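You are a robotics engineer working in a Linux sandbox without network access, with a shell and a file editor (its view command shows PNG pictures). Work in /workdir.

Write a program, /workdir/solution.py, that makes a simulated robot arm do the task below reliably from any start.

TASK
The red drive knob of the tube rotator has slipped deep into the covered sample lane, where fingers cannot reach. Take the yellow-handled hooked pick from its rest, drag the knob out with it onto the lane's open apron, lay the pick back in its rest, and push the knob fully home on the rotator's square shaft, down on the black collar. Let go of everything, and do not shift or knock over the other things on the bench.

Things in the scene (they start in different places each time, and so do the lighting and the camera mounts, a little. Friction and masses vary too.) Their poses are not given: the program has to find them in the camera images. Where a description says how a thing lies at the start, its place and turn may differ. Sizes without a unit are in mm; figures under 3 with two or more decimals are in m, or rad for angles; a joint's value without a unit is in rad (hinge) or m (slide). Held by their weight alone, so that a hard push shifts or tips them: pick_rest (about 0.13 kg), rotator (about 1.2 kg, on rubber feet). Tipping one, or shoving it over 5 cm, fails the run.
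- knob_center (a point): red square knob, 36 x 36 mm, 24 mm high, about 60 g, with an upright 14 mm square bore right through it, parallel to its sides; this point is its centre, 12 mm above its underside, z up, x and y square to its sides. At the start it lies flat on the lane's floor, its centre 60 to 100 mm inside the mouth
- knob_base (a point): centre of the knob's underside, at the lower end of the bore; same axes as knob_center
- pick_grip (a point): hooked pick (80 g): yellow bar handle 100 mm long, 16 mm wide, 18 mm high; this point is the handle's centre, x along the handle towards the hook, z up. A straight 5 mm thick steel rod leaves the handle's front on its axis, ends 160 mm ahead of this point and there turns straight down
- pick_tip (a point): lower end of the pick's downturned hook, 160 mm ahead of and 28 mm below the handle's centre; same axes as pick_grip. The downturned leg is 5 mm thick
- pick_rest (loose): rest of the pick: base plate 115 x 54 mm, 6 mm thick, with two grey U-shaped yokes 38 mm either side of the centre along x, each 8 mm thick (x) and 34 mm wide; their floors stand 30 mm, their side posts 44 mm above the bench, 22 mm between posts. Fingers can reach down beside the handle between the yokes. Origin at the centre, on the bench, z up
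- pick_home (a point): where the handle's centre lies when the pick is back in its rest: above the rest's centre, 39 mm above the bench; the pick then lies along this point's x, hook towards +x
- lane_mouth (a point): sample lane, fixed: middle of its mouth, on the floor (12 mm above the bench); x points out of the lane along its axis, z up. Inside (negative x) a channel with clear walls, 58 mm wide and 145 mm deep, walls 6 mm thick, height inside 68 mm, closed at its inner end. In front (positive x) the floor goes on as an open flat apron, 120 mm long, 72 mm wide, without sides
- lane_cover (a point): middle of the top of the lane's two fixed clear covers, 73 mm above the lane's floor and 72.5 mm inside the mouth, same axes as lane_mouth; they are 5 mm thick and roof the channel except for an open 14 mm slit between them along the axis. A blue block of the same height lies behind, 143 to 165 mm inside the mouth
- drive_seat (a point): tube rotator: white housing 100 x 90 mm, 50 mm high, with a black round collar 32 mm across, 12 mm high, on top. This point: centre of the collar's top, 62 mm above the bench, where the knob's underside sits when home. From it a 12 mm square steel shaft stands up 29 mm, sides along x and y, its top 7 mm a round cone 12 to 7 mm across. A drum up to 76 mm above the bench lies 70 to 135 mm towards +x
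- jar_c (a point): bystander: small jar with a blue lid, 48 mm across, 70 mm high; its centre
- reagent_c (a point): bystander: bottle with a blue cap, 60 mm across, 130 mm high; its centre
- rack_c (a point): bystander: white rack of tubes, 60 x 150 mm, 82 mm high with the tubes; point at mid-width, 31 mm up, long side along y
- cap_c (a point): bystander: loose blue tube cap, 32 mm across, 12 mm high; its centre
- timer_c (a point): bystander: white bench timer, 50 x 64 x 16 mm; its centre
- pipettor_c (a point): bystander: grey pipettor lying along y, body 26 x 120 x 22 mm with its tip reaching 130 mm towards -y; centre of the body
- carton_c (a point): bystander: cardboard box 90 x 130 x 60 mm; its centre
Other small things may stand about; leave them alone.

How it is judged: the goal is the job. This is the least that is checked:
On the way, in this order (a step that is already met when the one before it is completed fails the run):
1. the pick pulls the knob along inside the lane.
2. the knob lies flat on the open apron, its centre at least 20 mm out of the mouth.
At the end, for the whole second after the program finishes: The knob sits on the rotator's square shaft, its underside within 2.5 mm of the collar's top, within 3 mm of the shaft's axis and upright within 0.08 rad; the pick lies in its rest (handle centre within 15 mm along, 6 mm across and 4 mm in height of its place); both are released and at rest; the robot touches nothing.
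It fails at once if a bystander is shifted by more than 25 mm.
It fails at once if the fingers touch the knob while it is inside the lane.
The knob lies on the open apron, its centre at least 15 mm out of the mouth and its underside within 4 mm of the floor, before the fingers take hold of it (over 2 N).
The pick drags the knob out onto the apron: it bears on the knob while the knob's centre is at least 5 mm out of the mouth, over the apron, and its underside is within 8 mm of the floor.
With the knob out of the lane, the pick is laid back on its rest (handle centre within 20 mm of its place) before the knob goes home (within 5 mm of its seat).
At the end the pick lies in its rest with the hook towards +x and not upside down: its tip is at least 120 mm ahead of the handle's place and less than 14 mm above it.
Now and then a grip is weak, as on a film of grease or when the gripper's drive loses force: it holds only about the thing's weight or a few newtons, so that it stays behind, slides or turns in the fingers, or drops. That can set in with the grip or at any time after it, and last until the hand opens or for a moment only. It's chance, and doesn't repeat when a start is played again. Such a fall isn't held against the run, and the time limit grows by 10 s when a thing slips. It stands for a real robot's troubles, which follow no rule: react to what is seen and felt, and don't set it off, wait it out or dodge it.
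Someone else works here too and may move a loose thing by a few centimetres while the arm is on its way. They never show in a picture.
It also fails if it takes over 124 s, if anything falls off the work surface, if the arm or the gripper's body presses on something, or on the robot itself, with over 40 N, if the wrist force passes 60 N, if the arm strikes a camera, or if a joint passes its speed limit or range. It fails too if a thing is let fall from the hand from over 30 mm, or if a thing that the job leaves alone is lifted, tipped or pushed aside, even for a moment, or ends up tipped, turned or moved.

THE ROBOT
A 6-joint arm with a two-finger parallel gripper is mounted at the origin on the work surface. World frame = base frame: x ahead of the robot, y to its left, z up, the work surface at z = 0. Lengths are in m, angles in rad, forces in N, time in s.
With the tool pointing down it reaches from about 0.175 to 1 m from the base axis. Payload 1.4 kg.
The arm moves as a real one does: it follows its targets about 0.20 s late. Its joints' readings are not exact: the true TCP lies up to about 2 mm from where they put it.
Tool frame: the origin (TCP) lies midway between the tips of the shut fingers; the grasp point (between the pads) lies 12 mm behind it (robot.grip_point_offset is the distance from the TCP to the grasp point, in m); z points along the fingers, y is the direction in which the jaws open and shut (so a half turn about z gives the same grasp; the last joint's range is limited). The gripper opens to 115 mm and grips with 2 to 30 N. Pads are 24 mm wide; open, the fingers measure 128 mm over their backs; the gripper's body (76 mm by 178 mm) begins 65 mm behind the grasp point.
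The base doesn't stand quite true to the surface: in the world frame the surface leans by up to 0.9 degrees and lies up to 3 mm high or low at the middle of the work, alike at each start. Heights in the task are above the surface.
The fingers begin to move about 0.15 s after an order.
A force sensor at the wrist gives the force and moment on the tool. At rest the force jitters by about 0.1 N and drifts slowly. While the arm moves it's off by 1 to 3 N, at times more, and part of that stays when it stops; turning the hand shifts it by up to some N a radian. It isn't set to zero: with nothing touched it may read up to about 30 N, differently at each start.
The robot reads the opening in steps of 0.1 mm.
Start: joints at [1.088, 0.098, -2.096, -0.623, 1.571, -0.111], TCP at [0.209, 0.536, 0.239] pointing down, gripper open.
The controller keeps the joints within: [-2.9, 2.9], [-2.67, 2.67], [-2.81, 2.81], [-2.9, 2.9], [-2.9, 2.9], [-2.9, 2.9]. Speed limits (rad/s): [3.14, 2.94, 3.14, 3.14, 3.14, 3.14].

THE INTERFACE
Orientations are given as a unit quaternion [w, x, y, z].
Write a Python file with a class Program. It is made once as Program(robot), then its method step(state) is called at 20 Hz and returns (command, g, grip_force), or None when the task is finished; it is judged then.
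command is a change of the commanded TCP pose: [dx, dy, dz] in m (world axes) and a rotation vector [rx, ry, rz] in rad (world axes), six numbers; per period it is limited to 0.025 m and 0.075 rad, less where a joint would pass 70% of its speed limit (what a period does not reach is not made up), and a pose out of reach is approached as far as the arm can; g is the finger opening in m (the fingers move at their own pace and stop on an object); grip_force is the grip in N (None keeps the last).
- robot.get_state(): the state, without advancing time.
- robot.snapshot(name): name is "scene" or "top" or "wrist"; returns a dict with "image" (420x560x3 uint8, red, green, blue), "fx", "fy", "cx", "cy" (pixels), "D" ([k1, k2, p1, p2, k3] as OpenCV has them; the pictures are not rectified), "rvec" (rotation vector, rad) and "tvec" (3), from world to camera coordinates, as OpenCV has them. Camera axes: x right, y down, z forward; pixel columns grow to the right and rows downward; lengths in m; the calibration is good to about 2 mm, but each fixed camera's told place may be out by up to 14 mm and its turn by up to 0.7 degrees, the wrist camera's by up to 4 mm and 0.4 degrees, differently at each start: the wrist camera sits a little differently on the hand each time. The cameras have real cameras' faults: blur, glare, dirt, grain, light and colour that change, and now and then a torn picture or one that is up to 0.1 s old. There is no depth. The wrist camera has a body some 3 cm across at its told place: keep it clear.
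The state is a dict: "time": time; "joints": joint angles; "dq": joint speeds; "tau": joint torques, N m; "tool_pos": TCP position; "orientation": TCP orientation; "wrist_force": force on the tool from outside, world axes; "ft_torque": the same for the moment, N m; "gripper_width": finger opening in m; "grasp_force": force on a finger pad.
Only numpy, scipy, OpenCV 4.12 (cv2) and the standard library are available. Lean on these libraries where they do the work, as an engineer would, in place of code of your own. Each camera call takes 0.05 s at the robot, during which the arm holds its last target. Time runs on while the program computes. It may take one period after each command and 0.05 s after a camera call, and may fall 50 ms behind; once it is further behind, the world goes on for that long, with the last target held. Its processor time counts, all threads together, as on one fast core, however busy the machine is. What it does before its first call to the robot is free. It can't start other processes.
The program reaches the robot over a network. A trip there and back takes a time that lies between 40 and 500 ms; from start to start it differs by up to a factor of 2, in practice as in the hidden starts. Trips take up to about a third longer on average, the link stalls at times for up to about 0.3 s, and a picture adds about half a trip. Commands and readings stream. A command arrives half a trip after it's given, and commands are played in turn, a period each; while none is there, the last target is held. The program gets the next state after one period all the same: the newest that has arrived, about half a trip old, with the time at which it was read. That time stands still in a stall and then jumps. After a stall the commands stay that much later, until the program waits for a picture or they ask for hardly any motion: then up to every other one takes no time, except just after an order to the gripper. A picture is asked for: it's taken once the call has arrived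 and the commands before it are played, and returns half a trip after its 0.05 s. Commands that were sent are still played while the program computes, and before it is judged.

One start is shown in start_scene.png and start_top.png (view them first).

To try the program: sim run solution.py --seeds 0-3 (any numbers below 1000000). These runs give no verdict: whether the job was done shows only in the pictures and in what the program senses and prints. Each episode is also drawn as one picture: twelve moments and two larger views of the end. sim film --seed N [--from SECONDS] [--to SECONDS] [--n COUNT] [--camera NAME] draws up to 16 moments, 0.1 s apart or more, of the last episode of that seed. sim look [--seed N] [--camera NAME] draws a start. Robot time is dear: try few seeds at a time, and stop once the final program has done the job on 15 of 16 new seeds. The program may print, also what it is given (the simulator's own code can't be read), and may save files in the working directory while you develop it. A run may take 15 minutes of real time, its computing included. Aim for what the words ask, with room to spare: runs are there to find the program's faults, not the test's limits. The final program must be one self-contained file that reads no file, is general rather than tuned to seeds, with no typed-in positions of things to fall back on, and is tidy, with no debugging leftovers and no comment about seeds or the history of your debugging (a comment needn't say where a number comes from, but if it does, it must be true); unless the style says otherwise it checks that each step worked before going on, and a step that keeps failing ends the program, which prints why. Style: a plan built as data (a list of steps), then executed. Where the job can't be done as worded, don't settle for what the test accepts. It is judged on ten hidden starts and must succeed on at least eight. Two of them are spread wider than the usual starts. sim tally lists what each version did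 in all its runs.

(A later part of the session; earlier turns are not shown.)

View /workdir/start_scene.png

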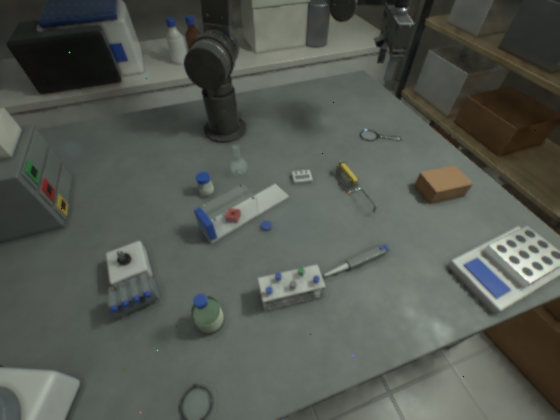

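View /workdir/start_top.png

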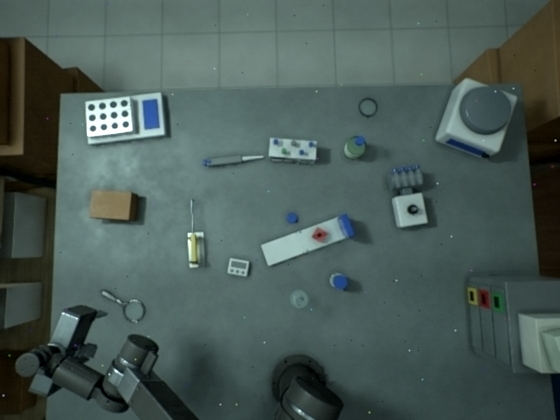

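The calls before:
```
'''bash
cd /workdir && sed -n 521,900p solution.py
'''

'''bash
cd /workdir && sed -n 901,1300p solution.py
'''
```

```text
        return np.mean(readings, 0)

    @property
    def wrench(self):
        return np.r_[self.state["wrist_force"], self.state["ft_torque"]]

    def creep(self, legs, force, moment=np.inf):
        """Follow legs of (goal, speed) from rest. At a touch, go back to where it was felt and return its wrench."""
        yield from self.settle()
        zero = yield from self.feel()
        path = [self.target]
        for goal, speed in legs:
            start = path[-1]
            shift, turn = goal[:3, 3] - start[:3, 3], rotvec_of(inv(start) @ goal)
            shares = np.linspace(0, 1, int(np.linalg.norm(shift) / speed / DT) + 2)[1:]
            path += [pose(share * shift) @ start @ pose(rotvec=share * turn) for share in shares]
        felt = 0
        for T in path + path[-1:] * round(self.LAG / DT):
            yield from self.send(T)
            load = self.wrench - zero
            felt = felt + 1 if np.linalg.norm(load[:3]) > force or np.linalg.norm(load[3:]) > moment else 0
            if felt == 2:
                back = raised(self.tool, 0.3 * MM)
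                yield from self.send(pose((back - T)[:3, 3] / 2) @ T)
                yield from self.send(back)
                return load
        return None

    def set_fingers(self, opening):
        """Order an opening and wait until the fingers have reached it or, when shutting, bear on something."""
        self.opening = opening
        bearing = 0
        for _ in range(40):
            yield from self.wait(DT)
            bearing += opening == 0 and self.state["grasp_force"] > 0
            if abs(self.width - opening) < 2 * MM or bearing == 3:
                return


# ---------------------------------------------------------------- seeing, moving and holding

FAST, CARRY, SLOW = 0.45, 0.33, 0.12
TRAVEL_HEIGHT = 0.15
PAUSE_HEIGHT, PAUSE_SPREAD = 0.04, 0.022  # for a last look before a grasp, the fingers open wider
FLOOR_HEIGHT, HOME_HEIGHT, SEAT_HEIGHT, KNOB_HEIGHT = 12 * MM, 39 * MM, 62 * MM, 24 * MM
SLIP_ALLOWED = {"pick": (4 * MM, 5.5 * MM), "knob": 4 * MM}

# top: the box whose top is searched for; turn: how far its yaw may be out; solids: what the hand must keep clear of
Thing = namedtuple("Thing", "layer top outline turn solids")
THINGS = {
    "lane": Thing("white", FLOOR_BOX, lane_outline, 0.12, [FLOOR_BOX, (-165, 0, -36, 36, 0, 73)]),
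    "knob": Thing("red", KNOB_BOX, knob_outline, np.pi / 4, [KNOB_BOX]),
    "tipped knob": Thing("red", TIPPED_KNOB_BOX, tipped_knob_outline, np.pi / 2, [TIPPED_KNOB_BOX]),
    "pick": Thing("yellow", (-41,) + HANDLE_BOX[1:], pick_outline, 0.35, PICK_BOXES),
    "rest": Thing("plate", PLATE_BOX, rest_outline, 0.35,
                  [PLATE_BOX, (34, 42, -17, 17, 0, 44), (-42, -34, -17, 17, 0, 44)]),
    "rotator": Thing("white", HOUSING_BOX, rotator_outline, 0.35,
                     [HOUSING_BOX, (-6, 6, -6, 6, -12, 29), (50, 135, -50, 50, -62, 14)]),
}


class Failed(Exception):
    """A step did not work; resume names the step to go on from, if not the one the plan gives."""

    def __init__(self, why, resume=None):
        super().__init__(why)
        self.resume = resume


class Hold:
    """What is in the fingers; grasp is the hand's pose in that thing's frame."""

    def __init__(self, name, grasp):
        self.name, self.grasp = name, grasp
        self.first_seen = None
        self.slipped = False
        self.weak_periods = 0


class Worker:
    """The skills that the steps are made of. Poses here are in the bench's frame."""

    def __init__(self, robot, state):
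        self.robot, self.arm, self.scene = robot, Arm(state, self.watch_grip), Scene()
        shot = robot.snapshot("wrist")
        self.mount = inv(self.arm.tool) @ Picture(shot).camera
        self.finger_slopes, self.calibrated = [], False
        self.calibrate(WristPicture(shot, self.mount, self.arm.width))
        self.hold = None
        self.last_held = None
        self.doubted = {}

    @property
    def hand(self):
        return inv(self.scene.bench()) @ self.arm.target

    def relative(self, name, frame):
        return inv(self.scene.pose(frame)) @ self.scene.pose(name)

    def move(self, goal, speed=SLOW):
        yield from self.arm.move(self.scene.bench() @ goal, speed)

    def creep(self, legs, force, moment=np.inf):
        return (yield from self.arm.creep([(self.scene.bench() @ goal, speed) for goal, speed in legs], force, moment))

    def travel(self, goal):
        """Go to goal; if it is far, over the top of everything on the bench."""
        speed = CARRY if self.hold else FAST
        if distance_across(goal, self.hand) > 0.13 or abs(wrap(yaw_of(goal) - yaw_of(self.hand))) > 0.9:
            height = max(TRAVEL_HEIGHT, goal[2, 3] if self.hold else 0)
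        else:
            height = goal[2, 3]
        if self.hand[2, 3] < height - 0.025:
            yield from self.move(at_height(self.hand, height), speed)
        if goal[2, 3] < height - 0.025:
            yield from self.move(at_height(goal, height), speed)
        yield from self.move(goal, speed)

    def over(self, T, height=TRAVEL_HEIGHT):
        """The upright hand pose that puts the camera straight over T, turned as T is if the wrist allows."""
        excess = self.arm.wrist_turn(T) - np.clip(self.arm.wrist_turn(T), -2.4, 2.4)
        return flat(*T[:2, 3], height, yaw_of(T) - excess) @ DOWN @ flat(*-self.mount[:2, 3], 0)

    def clearance(self, hand, opening):
        """About the least distance of the fingers and the gripper's body from the lane, the rest and the rotator."""
        fingers = [(x, side * (opening / 2 / MM + y), z)
                   for x in (-12, 0, 12) for side in (-1, 1) for y in (0, 7) for z in (0, -25, -50)]
        body = [(x, y, -77) for x in (-38, 0, 38) for y in np.linspace(-89, 89, 9)]
        gaps = []
        for name in ("lane", "rest", "rotator"):
            points = apply(inv(self.scene.pose(name)) @ hand, np.array(fingers + body) * MM)
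            for box in THINGS[name].solids:
                low, high = np.reshape(box, (3, 2)).T * MM
                gaps.append(np.maximum(low - points, points - high).max(1).min())
        return min(gaps)

    def has_room(self, hand, opening):
        """Whether the wrist can turn to a grasp, and the hand fits there and where it pauses on the way."""
        gap = min(self.clearance(hand, opening), self.clearance(raised(hand, PAUSE_HEIGHT), opening + PAUSE_SPREAD))
        return abs(self.arm.wrist_turn(hand)) < 2.4 and gap > 1.5 * MM

    def free_grasp(self, T, grasps, opening):
        for grasp in grasps:
            if self.has_room(T @ grasp, opening):
                return grasp
        raise Failed("there is no room for the hand where it has fallen")

    def look(self):
        """A wrist picture with the arm at rest."""
        for pause in (0.5, 0.1, 0.2):
            yield from self.arm.wait(pause)
            shot = self.robot.snapshot("wrist")
            self.arm.state = self.robot.get_state()
            moved = np.linalg.norm((Picture(shot).camera @ inv(self.mount) - self.arm.tool)[:3, 3])
            if moved < 1.2 * MM and np.abs(self.arm.state["dq"]).max() < 0.03:
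                break
        solids = THINGS[self.hold.name].solids if self.hold else []
        load = [apply(inv(self.hold.grasp), box_corners(box)) for box in solids]
        picture = WristPicture(shot, self.mount, self.arm.width, load)
        self.arm.reckon()
        self.scene.new_picture()
        if not self.calibrated and picture.width > OPEN - 0.5 * MM:
            self.calibrate(picture)
        return picture

    def calibrate(self, picture):
        """Fit the camera's mount to the open fingers: their edges are those that stay put in three pictures."""
        self.finger_slopes.append(np.diff(picture.layers["pads"], axis=1, prepend=np.float32(0)))
        if len(self.finger_slopes) >= 3:
            picture.layers["pads"] = np.cumsum(np.median(self.finger_slopes[-3:], 0), 1)
            self.calibrated = self.scene.fit(picture, "fingers", finger_outline(picture.width), (13, 4, 3), share=0.8)

    def search(self, picture, name, reach=0.05):
        """The thing's pose to a few mm, if it shows within reach of where it is believed to be."""
        thing, known = THINGS[name], self.scene.pose(name)
        found, score = picture.find_top(self.scene.camera(picture), thing.layer, known, thing.top, reach, thing.turn)
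        return found if score > 0.55 else None

    def locate(self, picture, name, reach=0.05):
        """Measure a loose thing afresh; the belief stays as it was if that fails."""
        known, found = self.scene.pose(name), self.search(picture, name, reach)
        if found is not None:
            self.scene.place(name, found)
            if self.scene.fit(picture, name, THINGS[name].outline):
                return True
            self.scene.place(name, known)
        return False

    def measure(self, name, view, reach=0.05):
        """Locate a thing from the hand pose view(its pose), following it if it has moved. Returns the picture."""
        aside = False
        for _ in range(4):
            known = self.scene.pose(name)
            # After a miss, step aside: the hand or its load may have hidden the thing.
            yield from self.travel(raised(view(known) @ flat(0, -0.045, 0), 0.02) if aside else view(known))
            picture = yield from self.look()
            found = self.locate(picture, name, reach + 0.025 * aside)
            change = inv(known) @ self.scene.pose(name)
            if found and not aside and np.linalg.norm(change[:2, 3]) < 0.018 and abs(yaw_of(change)) < 0.4:
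                return picture
            if aside and not found:
                break
            aside = not found
        return None

    def require(self, test, why, resume=None, picture=None):
        """Fail unless test holds for a picture; one picture may be torn, so a second one is given a chance."""
        for _ in range(2):
            picture = picture or (yield from self.look())
            if test(picture):
                return picture
            picture = None
        raise Failed(why, resume)

    def check_unmoved(self, name, resume=None, picture=None):
        """A last, slanting look at a thing. An alarm that a new measurement has since disproved is not raised again."""
        known = self.scene.pose(name)

        def in_place(picture):
            found = self.search(picture, name)
            return found is not None and distance_across(found, known) < 7 * MM

        if name not in self.doubted or distance_across(self.doubted.pop(name), known) > 3 * MM:
            self.doubted[name] = known
            yield from self.require(in_place, f"the {name} seems to have been moved", resume, picture)
            del self.doubted[name]

    def hunt(self, name, patches, symmetry):
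        """Find a thing that has fallen, and its height from two views. Returns its top's pose and both pictures."""
        yield from self.move(at_height(self.hand, max(self.hand[2, 3], TRAVEL_HEIGHT)), CARRY)
        self.arm.opening = OPEN
        yield from self.travel(self.over(self.last_held @ flat(0.06, 0, 0), 0.28))
        picture = yield from self.look()
        rough, score = BenchMap(picture).find(patches, 0.03, symmetry, self.last_held[:2, 3], 0.3)
        for camera in ("top", "scene"):
            if score < 0.15:
                rough, score = BenchMap(Picture(self.robot.snapshot(camera))).find(patches, 0.03, symmetry)
        if score < 0.15:
            raise Failed(f"the {name} is nowhere to be seen")
        pictures, eyes, rays = [], [], []
        yaw = yaw_of(rough) + wrap(self.arm.wrist_turn(rough), 2 * np.pi / symmetry) - self.arm.wrist_turn(rough)
        for side in (0.09, 0):
            yield from self.travel(self.over(flat(*rough[:3, 3], yaw) @ flat(0.015, side, 0), 0.17))
            pictures.append((yield from self.look()))
            rough, _ = BenchMap(pictures[-1]).find(patches, 0.03, symmetry, rough[:2, 3], 0.1)
            eyes.append(pictures[-1].camera[:3, 3])
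            rays.append(rough[:3, 3] - eyes[-1])
        lengths = np.linalg.lstsq(np.c_[rays[0], -rays[1]], eyes[1] - eyes[0], rcond=None)[0]
        top = apply(inv(self.scene.bench()), eyes[1] + lengths[1] * rays[1])
        return flat(*top, yaw_of(rough)), pictures

    def fit_fallen(self, name, top, pictures, lean=0.002, share=0.7):
        """Fit a fallen thing, whose top is about at the given pose, with its height free and its pitch free by lean."""
        lowest, highest = np.array(THINGS[name].top[4:]) * MM
        self.scene.place(name, at_height(top, max(top[2, 3] - highest, -lowest)))
        found = self.search(pictures[-1], name, 0.025)
        if found is None:
            return False
        self.scene.place(name, found, (0.01, 0.01, 0.015, 0.1, lean, 0.002))
        for picture in reversed(pictures):
            self.scene.new_picture()
            if not self.scene.fit(picture, name, THINGS[name].outline, (10, 6, 4, 3), share):
                return False
        return self.scene.pose(name)[2, 3] + lowest > -6 * MM

    def watch_grip(self):
        hold = self.hold
        if hold is None:
            return
        self.last_held = inv(self.scene.bench()) @ self.arm.tool @ inv(hold.grasp)
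        if self.arm.width < 3 * MM:
            self.hold = None
            raise Failed(f"the {hold.name} has slid out of the fingers")
        weak = self.arm.grip_force == FIRM_GRIP and self.arm.state["grasp_force"] < FIRM_GRIP / 2
        hold.weak_periods = hold.weak_periods + 1 if weak else 0
        if hold.weak_periods >= 4 and not hold.slipped:
            hold.slipped = True
            raise Failed(f"the grip on the {hold.name} is weak")

    def seen_in_hand(self, picture):
        """Shifts of the held thing's edges from where the grasp puts them."""
        camera = self.hold.grasp @ self.scene.camera(picture, "fingers")
        if self.hold.name == "knob":
            rear = edge((-18, -10, 24), (-18, 10, 24), (0, 0, 24))
            return np.array([picture.edge_shift(camera, "red", rear, (1, 0, 0), 0.012)])
        ahead = picture.edge_shift(camera, "yellow", edge((50, -5, 9), (50, 5, 9), (0, 0, 9)), (1, 0, 0), 0.025)
        side = edge((28, 8, 9), (43, 8, 9), (35, 8, 0))
        return np.array([ahead, picture.edge_shift(camera, "yellow", side, UP, 0.03)])

    def slip(self, picture):
        """How far the held thing has moved in the fingers since it was gripped, as a share of what is allowed."""
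        return np.abs((self.seen_in_hand(picture) - self.hold.first_seen) / SLIP_ALLOWED[self.hold.name]).max()

    def check_hold(self, picture=None):
        hold = self.hold
        try:
            return (yield from self.require(lambda p: self.slip(p) < 1,
                                            f"the {hold.name} has shifted in the fingers", picture=picture))
        except Failed:
            hold.slipped = True
            raise

    def grip(self, name, grasp, widths, opening, feeling=False):
        """Come down on a measured thing, take hold of it at one of the widths (mm) and lift it a little."""
        goal = self.scene.pose(name) @ grasp
        self.arm.opening, self.arm.grip_force = opening + PAUSE_SPREAD, FIRM_GRIP
        if feeling:
            yield from self.move(at_height(goal, self.hand[2, 3]), CARRY)
        yield from self.move(raised(goal, PAUSE_HEIGHT), CARRY)
        yield from self.check_unmoved(name)
        self.arm.opening = opening
        if feeling:
            touch = yield from self.creep([(raised(goal, 0.02), 0.015), (goal, 0.008)], force=3)
            if touch is not None and self.hand[2, 3] > goal[2, 3] + 5 * MM:
                raise Failed(f"something is in the way of the hand at the {name}")
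        else:
            yield from self.move(goal)
            yield from self.arm.wait(0.15)
        yield from self.arm.set_fingers(0)
        self.hold = Hold(name, grasp)
        try:
            picture = yield from self.require(lambda p: feeling or np.isfinite(self.seen_in_hand(p)).all(),
                                              f"the {name} does not show between the fingers")
            if np.abs(self.arm.width / MM - np.array(widths)).min() > 1.2:
                raise Failed(f"the {name} is askew or on its side: it is {self.arm.width / MM:.1f} mm wide in the grip")
            if self.arm.state["grasp_force"] < FIRM_GRIP / 2:
                raise Failed(f"the grip on the {name} is weak")
        except Failed:
            yield from self.release(opening)
            raise
        self.hold.first_seen = self.seen_in_hand(picture)
        yield from self.move(raised(self.hand, 0.022))

    def release(self, opening):
        self.hold = None
        yield from self.arm.set_fingers(opening)
        yield from self.move(raised(self.hand, 0.045), CARRY)
        self.arm.opening = OPEN


# ---------------------------------------------------------------- the steps

TIP = pose((160 * MM, 0, -28 * MM))
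PIVOT = pose((10 * MM, 0, 0))  # where the pads hold the handle: towards the hook, yet clear of the front yoke
# The hand leans back on the pick, so that the wrist camera sees what is under the hook.
PICK_GRASP = PIVOT @ pose(rotvec=(0, np.radians(-24), 0)) @ DOWN @ pose((0, 0, 17 * MM))
KNOB_GRASP = pose((0, 0, 7 * MM)) @ DOWN
ON_APRON = 68 * MM  # how far out of the mouth the knob is put, so that the hand clears the covers
WITHIN_GRASP = 35 * MM
HOME_WITHIN = 3 * MM  # a hard stop this near the collar's height as the camera gives it is the collar


class Job(Worker):
    """The steps of the plan, and what they have found out."""

    def __init__(self, robot, state):
        super().__init__(robot, state)
        self.start, self.cameras = self.hand, ["top", "scene"]
        self.rest_known = self.pick_home = False
        self.knob_known = self.knob_out = self.knob_tipped = self.knob_on_shaft = self.knob_home = False

    def survey(self):
        """Rough places from one fixed camera; where glare spoils its view, or on another try, from the other."""
        if distance_across(self.hand, self.start) > 0.01:
            yield from self.travel(self.start)
            self.cameras.reverse()
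        maps = [BenchMap(Picture(self.robot.snapshot(camera))) for camera in self.cameras]
        for name, patches, symmetry, height, sure in (("lane", LANE_PATCHES, 1, FLOOR_HEIGHT, 0.2),
                                                      ("pick", HANDLE_PATCHES, 2, HOME_HEIGHT, 0.2),
                                                      ("rotator", ROTATOR_PATCHES, 2, SEAT_HEIGHT, 0.4)):
            found, score = None, 0
            for bench in maps:
                if score < sure:
                    candidate = bench.find(patches, height + THINGS[name].top[5] * MM, symmetry)
                    found, score = max(candidate, (found, score), key=lambda c: c[1])
            if score < sure / 2:
                raise Failed(f"the fixed cameras do not show the {name}")
            self.scene.place(name, at_height(found, height))
        yield from self.arm.wait(DT)
```

```text
    def measure_lane(self):
        """Two views, a quarter turn apart, tell the lane's pose from the error of the camera's mount."""
        why = "the lane is not where it seemed to be"
        yield from self.travel(self.over(self.scene.pose("lane") @ flat(0.08, 0, 0)))
        yield from self.require(lambda p: self.locate(p, "lane", 0.04), why)
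        yield from self.travel(self.over(self.scene.pose("lane") @ flat(-0.07, 0, 0, -np.pi / 2)))
        picture = yield from self.require(lambda p: self.scene.fit(p, "lane", lane_outline, (12, 8, 4, 3), 0.7), why)
        self.scene.place("knob", self.scene.pose("lane") @ flat(-0.08, 0, 0))
        self.knob_known = self.locate(picture, "knob")

    # ---- the pick

    def point_pick(self, picture):
        """Turn the believed pick end for end if the black band shows at its front."""
        line = np.linspace((-0.065, 0, 0.009), (0.065, 0, 0.009), 131)
        yellow = picture.sample("yellow", picture.project(line, self.scene.camera(picture, "pick"))[None])
        dips = cv2.morphologyEx(yellow, cv2.MORPH_BLACKHAT, np.ones((1, 13)))[0]
        if dips[-40:].max() > dips[:40].max() + 0.03:
            self.scene.place("pick", spun(self.scene.pose("pick"), np.pi))
            return True
        return False

    def find_pick(self):
        """See whether, and exactly where, the pick lies in its rest."""
        if self.rest_known:
            self.scene.place("pick", raised(self.scene.pose("rest"), HOME_HEIGHT))
        if self.arm.opening != OPEN:
            yield from self.move(raised(self.hand, 0.045), CARRY)
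            self.arm.opening = OPEN
        picture = yield from self.measure("pick", lambda pick: self.over(pick @ flat(0.03, 0, 0), 0.136))
        if not self.rest_known:
            if picture is None:
                raise Failed("the pick is not where it seemed to be", "survey the bench")
            if self.point_pick(picture):
                raise Failed("the pick points the other way")
            self.scene.place("rest", at_height(self.scene.pose("pick"), 0))
            self.rest_known = self.pick_home = True
        elif picture is None:
            self.pick_home = False
        else:
            self.pick_home = self.between_posts() or (self.locate(picture, "rest") and self.between_posts())
            self.pick_home = self.pick_home and not self.point_pick(picture)

    def between_posts(self):
        offset = self.relative("pick", "rest")
        return -10 * MM < offset[0, 3] < 7 * MM and abs(offset[1, 3]) < 4.5 * MM and abs(yaw_of(offset)) < 0.1

    def confirm_pick_home(self):
        yield from self.find_pick()
        if not self.pick_home:
            raise Failed("the pick does not lie in its rest", "fetch a fallen pick")

    def fetch_pick(self):
        top, pictures = yield from self.hunt("pick", HANDLE_PATCHES, 2)
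        self.scene.place("pick", raised(top, -9 * MM))
        if self.point_pick(pictures[-1]):
            top = spun(top, np.pi)
        if not self.fit_fallen("pick", top, pictures, lean=0.15, share=0.55):
            raise Failed("the fallen pick lies in a way that cannot be measured")
        pick, opening = self.scene.pose("pick"), 0.036
        grasps = [flat(x * MM, 0, -6 * MM, yaw) @ DOWN for yaw in (0, np.pi) for x in (15, 5, -5, -15)]
        yield from self.grip("pick", self.free_grasp(pick, grasps, opening), (16, 18), opening, feeling=True)
        yield from self.find_rest(0.15)
        yield from self.lower_pick()
        yield from self.confirm_pick_home()

    def take_pick(self):
        self.pick_home = False
        yield from self.grip("pick", PICK_GRASP, (16,), 0.045)
        yield from self.check_hold()

    def hook_pose(self, x, y, z, pitch=4):
        """The hand's pose with the hook's tip at (x, y, z) in the lane's frame, pitched down by degrees."""
        tip = flat(x, y, z, np.pi) @ pose(rotvec=(0, np.radians(pitch), 0))
        return self.scene.pose("lane") @ tip @ inv(TIP) @ PICK_GRASP

    def hook_tip(self):
        return (inv(self.scene.pose("lane")) @ self.hand @ inv(PICK_GRASP) @ TIP)[:3, 3]

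    def hook_knob(self):
        """Lower the rod through the slit between the covers, and the hook into the knob's bore."""
        if not self.knob_known:
            inward = yaw_of(self.scene.pose("lane")) + np.pi
            if not (yield from self.measure("knob", lambda k: self.over(flat(*k[:3, 3], inward), 0.19), 0.15)):
                raise Failed("the knob does not show in the lane")
        self.knob_known = False
        x, y = self.relative("knob", "lane")[:2, 3]
        if x > WITHIN_GRASP + 0.015:
            self.knob_out = self.knob_known = True
            return
        yield from self.travel(self.hook_pose(x, y - 0.018, 0.1))
        picture = yield from self.check_hold()
        yield from self.check_unmoved("knob", "hook the knob", picture)
        x += (self.seen_in_hand(picture) - self.hold.first_seen)[0]
        slit = max(x, -0.1), np.clip(y, -1.5 * MM, 1.5 * MM)
        yield from self.move(self.hook_pose(*slit, 0.092))
        legs = [(self.hook_pose(*slit, 0.036), 0.05), (self.hook_pose(x, y, 0.029), 0.025),
                (self.hook_pose(x, y, 0.009), 0.025)]
        touch = yield from self.creep(legs, force=5, moment=0.2)
        if touch is not None and self.hook_tip()[2] > 0.015:
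            raise Failed("the hook met something above the knob's bore")

    def drag_knob(self):
        """Pull along the lane; the handle rises on the way, to pass over low things beyond the apron."""
        x, y, z = self.hook_tip()
        end = ON_APRON + 5 * MM
        legs = [(self.hook_pose(x + 0.01, y, z), 0.03), (self.hook_pose(end - 0.008, 0, z, 9), 0.07),
                (self.hook_pose(end, 0, z, 9), 0.03)]
        if (yield from self.creep(legs, force=7)) is not None:
            raise Failed("the pick is caught on something")
        yield from self.move(self.hook_pose(ON_APRON + 2 * MM, 0, z, 8))
        yield from self.move(self.hook_pose(ON_APRON, 0, 0.035))
        yield from self.move(self.hook_pose(ON_APRON - 0.03, -0.018, 0.115), CARRY)
        self.scene.place("knob", self.scene.pose("lane") @ flat(ON_APRON, 0, 0))

        def on_apron(picture):
            found = self.search(picture, "knob", 0.12)
            if found is not None:
                self.scene.place("knob", found)
            return found is not None and self.relative("knob", "lane")[0, 3] > WITHIN_GRASP + 0.015

        picture = yield from self.require(on_apron, "the knob has not come out with the hook", "hook the knob")
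        self.knob_out = self.knob_known = True
        yield from self.check_hold(picture)

    def find_rest(self, height):
        """Measure the empty rest, with the pick held beside it at the given height."""
        grasp = self.hold.grasp
        beside = flat(-0.03 if grasp is PICK_GRASP else -0.06, 0.04, 0)
        picture = yield from self.measure(
            "rest", lambda rest: at_height(spun(spun(rest, yaw_of(grasp)) @ beside, -yaw_of(grasp)) @ grasp, height))
        if picture is None:
            raise Failed("the rest cannot be found")
        return picture

    def lower_pick(self):
        """A light grip lets the handle settle on both yokes, and limits the force if it meets a post."""
        home = raised(self.scene.pose("rest"), HOME_HEIGHT) @ self.hold.grasp
        yield from self.move(raised(home, 0.022), CARRY)
        self.arm.grip_force = LIGHT_GRIP
        speed = 0.01 if self.hold.slipped else 0.018
        yield from self.creep([(raised(home, 0.005), speed), (raised(home, -0.003), 0.005)], force=2.5)
        if self.hand[2, 3] > home[2, 3] + 0.009 and not self.hold.slipped:
            self.hold.slipped = True
            raise Failed("the pick met something above its place")
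        yield from self.release(0.045)

    def return_pick(self):
        picture = yield from self.find_rest(0.138)
        yield from self.check_hold(picture)
        yield from self.move(self.scene.pose("rest") @ flat(-0.04, 0.04, 0.105) @ PICK_GRASP, CARRY)
        yield from self.check_unmoved("rest", "lay the pick back")
        yield from self.lower_pick()

    def put_pick_back(self):
        """Lay back a pick that may hang hook down: with its tip on the bench, an arc about the tip levels it."""
        self.hold.slipped = True
        self.arm.grip_force = FIRM_GRIP
        x, y, z = self.hook_tip()
        if -0.145 < x < 0 and 2 * MM < abs(y) < 0.029 and z < 0.068:
            yield from self.move(self.hook_pose(x, 0, z))
        yield from self.move(at_height(self.hand, max(self.hand[2, 3], TRAVEL_HEIGHT)), CARRY)
        dangling = self.hold.grasp is PICK_GRASP and not self.slip((yield from self.look())) < 2
        yield from self.find_rest(0.24 if dangling else 0.17)
        if self.hold.grasp is PICK_GRASP:
            radius = np.linalg.norm((TIP - PIVOT)[:3, 3])
            reach = np.sqrt(radius ** 2 - HOME_HEIGHT ** 2)
            arc = [self.scene.pose("rest") @ flat(reach - radius * np.cos(a), 0, (radius + 0.005) * np.sin(a))
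                   @ PICK_GRASP for a in np.radians(np.linspace(85 if dangling else 45, 24, 8))]
            yield from self.move(at_height(arc[0], self.hand[2, 3]), CARRY)
            yield from self.move(raised(arc[0], 0.01), CARRY)
            self.arm.grip_force = 1.5 * LIGHT_GRIP
            yield from self.creep([(T, 0.07) for T in arc], force=25)
        yield from self.lower_pick()

    # ---- the knob

    def face_knob(self):
        """Of the knob's four sides, take the one that leaves the hand most room for the least turning."""
        def cost(knob):
            hand = knob @ KNOB_GRASP
            turning = abs(self.arm.wrist_turn(hand) - self.arm.wrist_turn(self.hand))
            across = abs(np.sin(yaw_of(knob) - yaw_of(self.scene.pose("lane"))))
            return not self.has_room(hand, 0.06), across + 0.2 * turning

        best = min((spun(self.scene.pose("knob"), k * np.pi / 2) for k in range(4)), key=cost)
        self.scene.place("knob", best)
        return not cost(best)[0]

    def find_knob(self):
        picture = None
        if self.knob_known:
            self.face_knob()
            picture = yield from self.measure("knob", lambda knob: self.over(knob, knob[2, 3] + 0.115))
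        if picture is None:
            self.knob_known = False
            top, pictures = yield from self.hunt("knob", KNOB_PATCHES, 4)
            if not self.fit_fallen("knob", top, pictures):
                self.knob_tipped = self.fit_fallen("tipped knob", top, pictures)
                raise Failed("the fallen knob does not lie flat", "take a tipped knob")
            if distance_across(self.scene.pose("knob"), self.scene.pose("rotator")) < 0.07:
                self.locate(pictures[-1], "rotator")
            offset = self.relative("knob", "rotator")
            self.knob_on_shaft = np.linalg.norm(offset[:2, 3]) < 5 * MM and offset[2, 3] < 0.012
        x, y, z = self.relative("knob", "lane")[:3, 3]
        if -0.145 < x < WITHIN_GRASP and abs(y) < 0.029 and z < 0.03:
            self.knob_out = self.knob_known = self.pick_home = False
            raise Failed("the knob is too far in for the fingers", "find the pick")
        if not self.face_knob() and not self.knob_on_shaft:
            raise Failed("there is no room for the hand at the knob")

    def take_knob(self):
        x, y, z = self.relative("knob", "lane")[:3, 3]
        self.knob_known = 0 < x < 0.12 and abs(y) < 0.036 and abs(z) < 5 * MM
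        yield from self.grip("knob", KNOB_GRASP, (36,), 0.06, feeling=not self.knob_known)
        yield from self.check_hold()
        self.knob_known = False

    def take_tipped_knob(self):
        """Take it with the hand leaning back by 45 degrees; put down with the hand leaning forward, it lies flat."""
        self.knob_tipped = False
        tipped, opening = self.scene.pose("tipped knob"), 0.055
        grasps = [flat(0, 0, 0.02, yaw) @ pose(rotvec=(0, -np.pi / 4, 0)) @ DOWN for yaw in (0, np.pi)]
        yield from self.grip("tipped knob", self.free_grasp(tipped, grasps, opening), (36,), opening, feeling=True)
        self.hold = Hold("knob", pose((2 * MM, 0, KNOB_HEIGHT / 2), (0, np.pi / 4, 0)) @ DOWN)

    def put_knob_down(self):
        """Set the knob flat on the apron, to take it afresh."""
        self.hold.slipped = True
        lane, grasp = self.scene.pose("lane"), self.hold.grasp
        x, y = (inv(lane) @ self.hand)[:2, 3]
        if grasp is KNOB_GRASP and WITHIN_GRASP < x < 0.1 and abs(y) < 0.02:
            place = flat(*self.hand[:2, 3], FLOOR_HEIGHT, yaw_of(self.hand))
        else:
            place = lane @ flat(ON_APRON, 0, 0)
            if grasp is KNOB_GRASP:
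                place = spun(place, wrap(self.arm.wrist_turn(place), np.pi) - self.arm.wrist_turn(place))
            yield from self.travel(at_height(place @ grasp, TRAVEL_HEIGHT))
        yield from self.move(raised(place @ grasp, 0.017), CARRY)
        self.scene.place("knob", place)
        self.knob_known = True
        self.arm.grip_force = LIGHT_GRIP
        yield from self.creep([(raised(place @ grasp, MM), 0.012)], force=2.5)
        yield from self.release(0.06)

    def feel_down(self, seat, legs, moment):
        """Go down by legs of (height, speed), giving way to pushes from the side. Returns the seat and last touch."""
        for _ in range(4):
            ahead = [(raised(seat, h), speed) for h, speed in legs if h < (self.hand - seat)[2, 3]]
            touch = yield from self.creep(ahead, 3.5, moment)
            height = (self.hand - seat)[2, 3]
            if touch is None or (height < 0.012 and np.linalg.norm(touch[:2]) < touch[2]):
                break
            push = np.array([-touch[4], touch[3], 0])  # the moment at the wrist shows this better than the force does
            seat = pose(0.8 * MM * push / np.linalg.norm(push)) @ seat
            yield from self.move(raised(seat, height + MM))
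        return seat, touch

    def seat_knob(self):
        """Feel the knob over the cone and down the shaft, until it bears on the collar."""
        turn = self.arm.wrist_turn(self.scene.pose("rotator"))
        wanted = np.clip(wrap(yaw_of(self.hand) - yaw_of(self.scene.pose("rotator")) + turn), -1.2, 1.2)
        quarter = np.round((wanted - turn) / (np.pi / 2)) * np.pi / 2
        picture = yield from self.measure("rotator", lambda r: self.over(spun(r, quarter) @ flat(0.015, 0, 0)), 0.06)
        if picture is None:
            raise Failed("the rotator cannot be found", "seat the knob")
        # From here the shaft is the nearest place to put a knob that slips; one that has slid down needs more room.
        self.hold.slipped = True
        room = 0.012 if self.slip(picture) > 1 else 0
        seat = spun(self.scene.pose("rotator"), quarter) @ KNOB_GRASP
        yield from self.move(raised(seat, 0.042 + room), CARRY)
        picture = yield from self.look()
        yield from self.check_unmoved("rotator", "seat the knob", picture)
        if self.slip(picture) < 1:
            yield from self.move(raised(seat, 0.033))
        self.arm.grip_force = LIGHT_GRIP
        seat, touch = yield from self.feel_down(seat, [(0.017, 0.006)], moment=0.12)
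        seat, touch = yield from self.feel_down(seat, [(0.017, 0.006), (0.005, 0.012), (-0.005, 0.003)], moment=0.6)
        height = (self.hand - seat)[2, 3]
        if height > 0.012:
            raise Failed("the knob does not go down the shaft")
        self.knob_on_shaft = True
        self.knob_home = touch is not None and height < HOME_WITHIN
        self.scene.place("knob", self.hand @ inv(KNOB_GRASP))
        yield from self.release(0.06)

    def press_knob(self):
        """Push on the knob's top with a fingertip either side of the shaft."""
        knob = self.scene.pose("knob")
        top = at_height(knob, SEAT_HEIGHT + KNOB_HEIGHT) @ DOWN
        self.arm.opening = 0.021
        yield from self.travel(raised(top, 0.035))
        yield from self.arm.set_fingers(0.021)
        yield from self.move(raised(top, max(knob[2, 3] - SEAT_HEIGHT, 0) + 0.007))
        touch = yield from self.creep([(raised(top, -0.005), 0.003)], force=4)
        height = (self.hand - top)[2, 3]
        yield from self.move(raised(top, 0.04))
        self.arm.opening = OPEN
        self.knob_home = self.knob_on_shaft = touch is not None and height < HOME_WITHIN + MM
        if not self.knob_home:
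            raise Failed("the knob is not down on the collar")

    def confirm_knob_home(self):
        self.scene.place("knob", at_height(self.scene.pose("knob"), SEAT_HEIGHT))
        picture = yield from self.measure("knob", lambda knob: self.over(knob @ flat(0.01, 0, 0)))
        if picture is not None:
            self.locate(picture, "rotator")
        if picture is None or distance_across(self.scene.pose("knob"), self.scene.pose("rotator")) > 3 * MM:
            self.knob_home = self.knob_on_shaft = False
            raise Failed("the knob does not show on the shaft")


# ---------------------------------------------------------------- the plan

# A step is run if needed(job) holds. If it fails, the plan goes on from the step named by back_to.
Step = namedtuple("Step", "name action needed back_to")

PLAN = [
    Step("survey the bench", Job.survey, lambda job: True, "survey the bench"),
    Step("measure the lane", Job.measure_lane, lambda job: True, "survey the bench"),
    Step("put a slipped pick back", Job.put_pick_back, lambda job: job.hold, "put a slipped pick back"),
    Step("find the pick", Job.find_pick, lambda job: True, "find the pick"),
    Step("fetch a fallen pick", Job.fetch_pick, lambda job: not job.pick_home, "put a slipped pick back"),
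    Step("take the pick", Job.take_pick, lambda job: not job.knob_out, "put a slipped pick back"),
    Step("hook the knob", Job.hook_knob, lambda job: not job.knob_out, "put a slipped pick back"),
    Step("drag the knob out", Job.drag_knob, lambda job: not job.knob_out, "put a slipped pick back"),
    Step("lay the pick back", Job.return_pick, lambda job: job.hold, "put a slipped pick back"),
    Step("check the pick", Job.confirm_pick_home, lambda job: not job.pick_home, "find the pick"),
    Step("take a tipped knob", Job.take_tipped_knob, lambda job: job.knob_tipped, "put a slipped knob down"),
    Step("put a slipped knob down", Job.put_knob_down, lambda job: job.hold, "put a slipped knob down"),
    Step("find the knob", Job.find_knob, lambda job: True, "find the knob"),
    Step("take the knob", Job.take_knob, lambda job: not job.knob_on_shaft, "put a slipped knob down"),
    Step("seat the knob", Job.seat_knob, lambda job: not job.knob_on_shaft, "put a slipped knob down"),
    Step("press the knob home", Job.press_knob, lambda job: not job.knob_home, "find the knob"),
    Step("check the knob", Job.confirm_knob_home, lambda job: True, "find the knob"),
]
MOST_TRIES = 5


def execute(plan, job):
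    names = [step.name for step in plan]
    failures = Counter()
    index = 0
    while index < len(plan):
        step = plan[index]
        index += 1
        if not step.needed(job):
            continue
        try:
            yield from step.action(job)
        except Failed as failure:
            failures[step.name] += 1
            print(f"{job.arm.state['time']:.1f} s, {step.name}: {failure}")
            if failures[step.name] == MOST_TRIES:
                print(f"Giving up: '{step.name}' has failed {MOST_TRIES} times.")
                return
            index = names.index(failure.resume or step.back_to)
    print("Done: the knob is home on the shaft and the pick lies in its rest.")


class Program:
    def __init__(self, robot):
        self.robot = robot
        self.job = self.commands = None

    def step(self, state):
        if self.job is None:
            self.job = Job(self.robot, state)
            self.commands = execute(PLAN, self.job)
        self.job.arm.state = state
        return next(self.commands, None)
```

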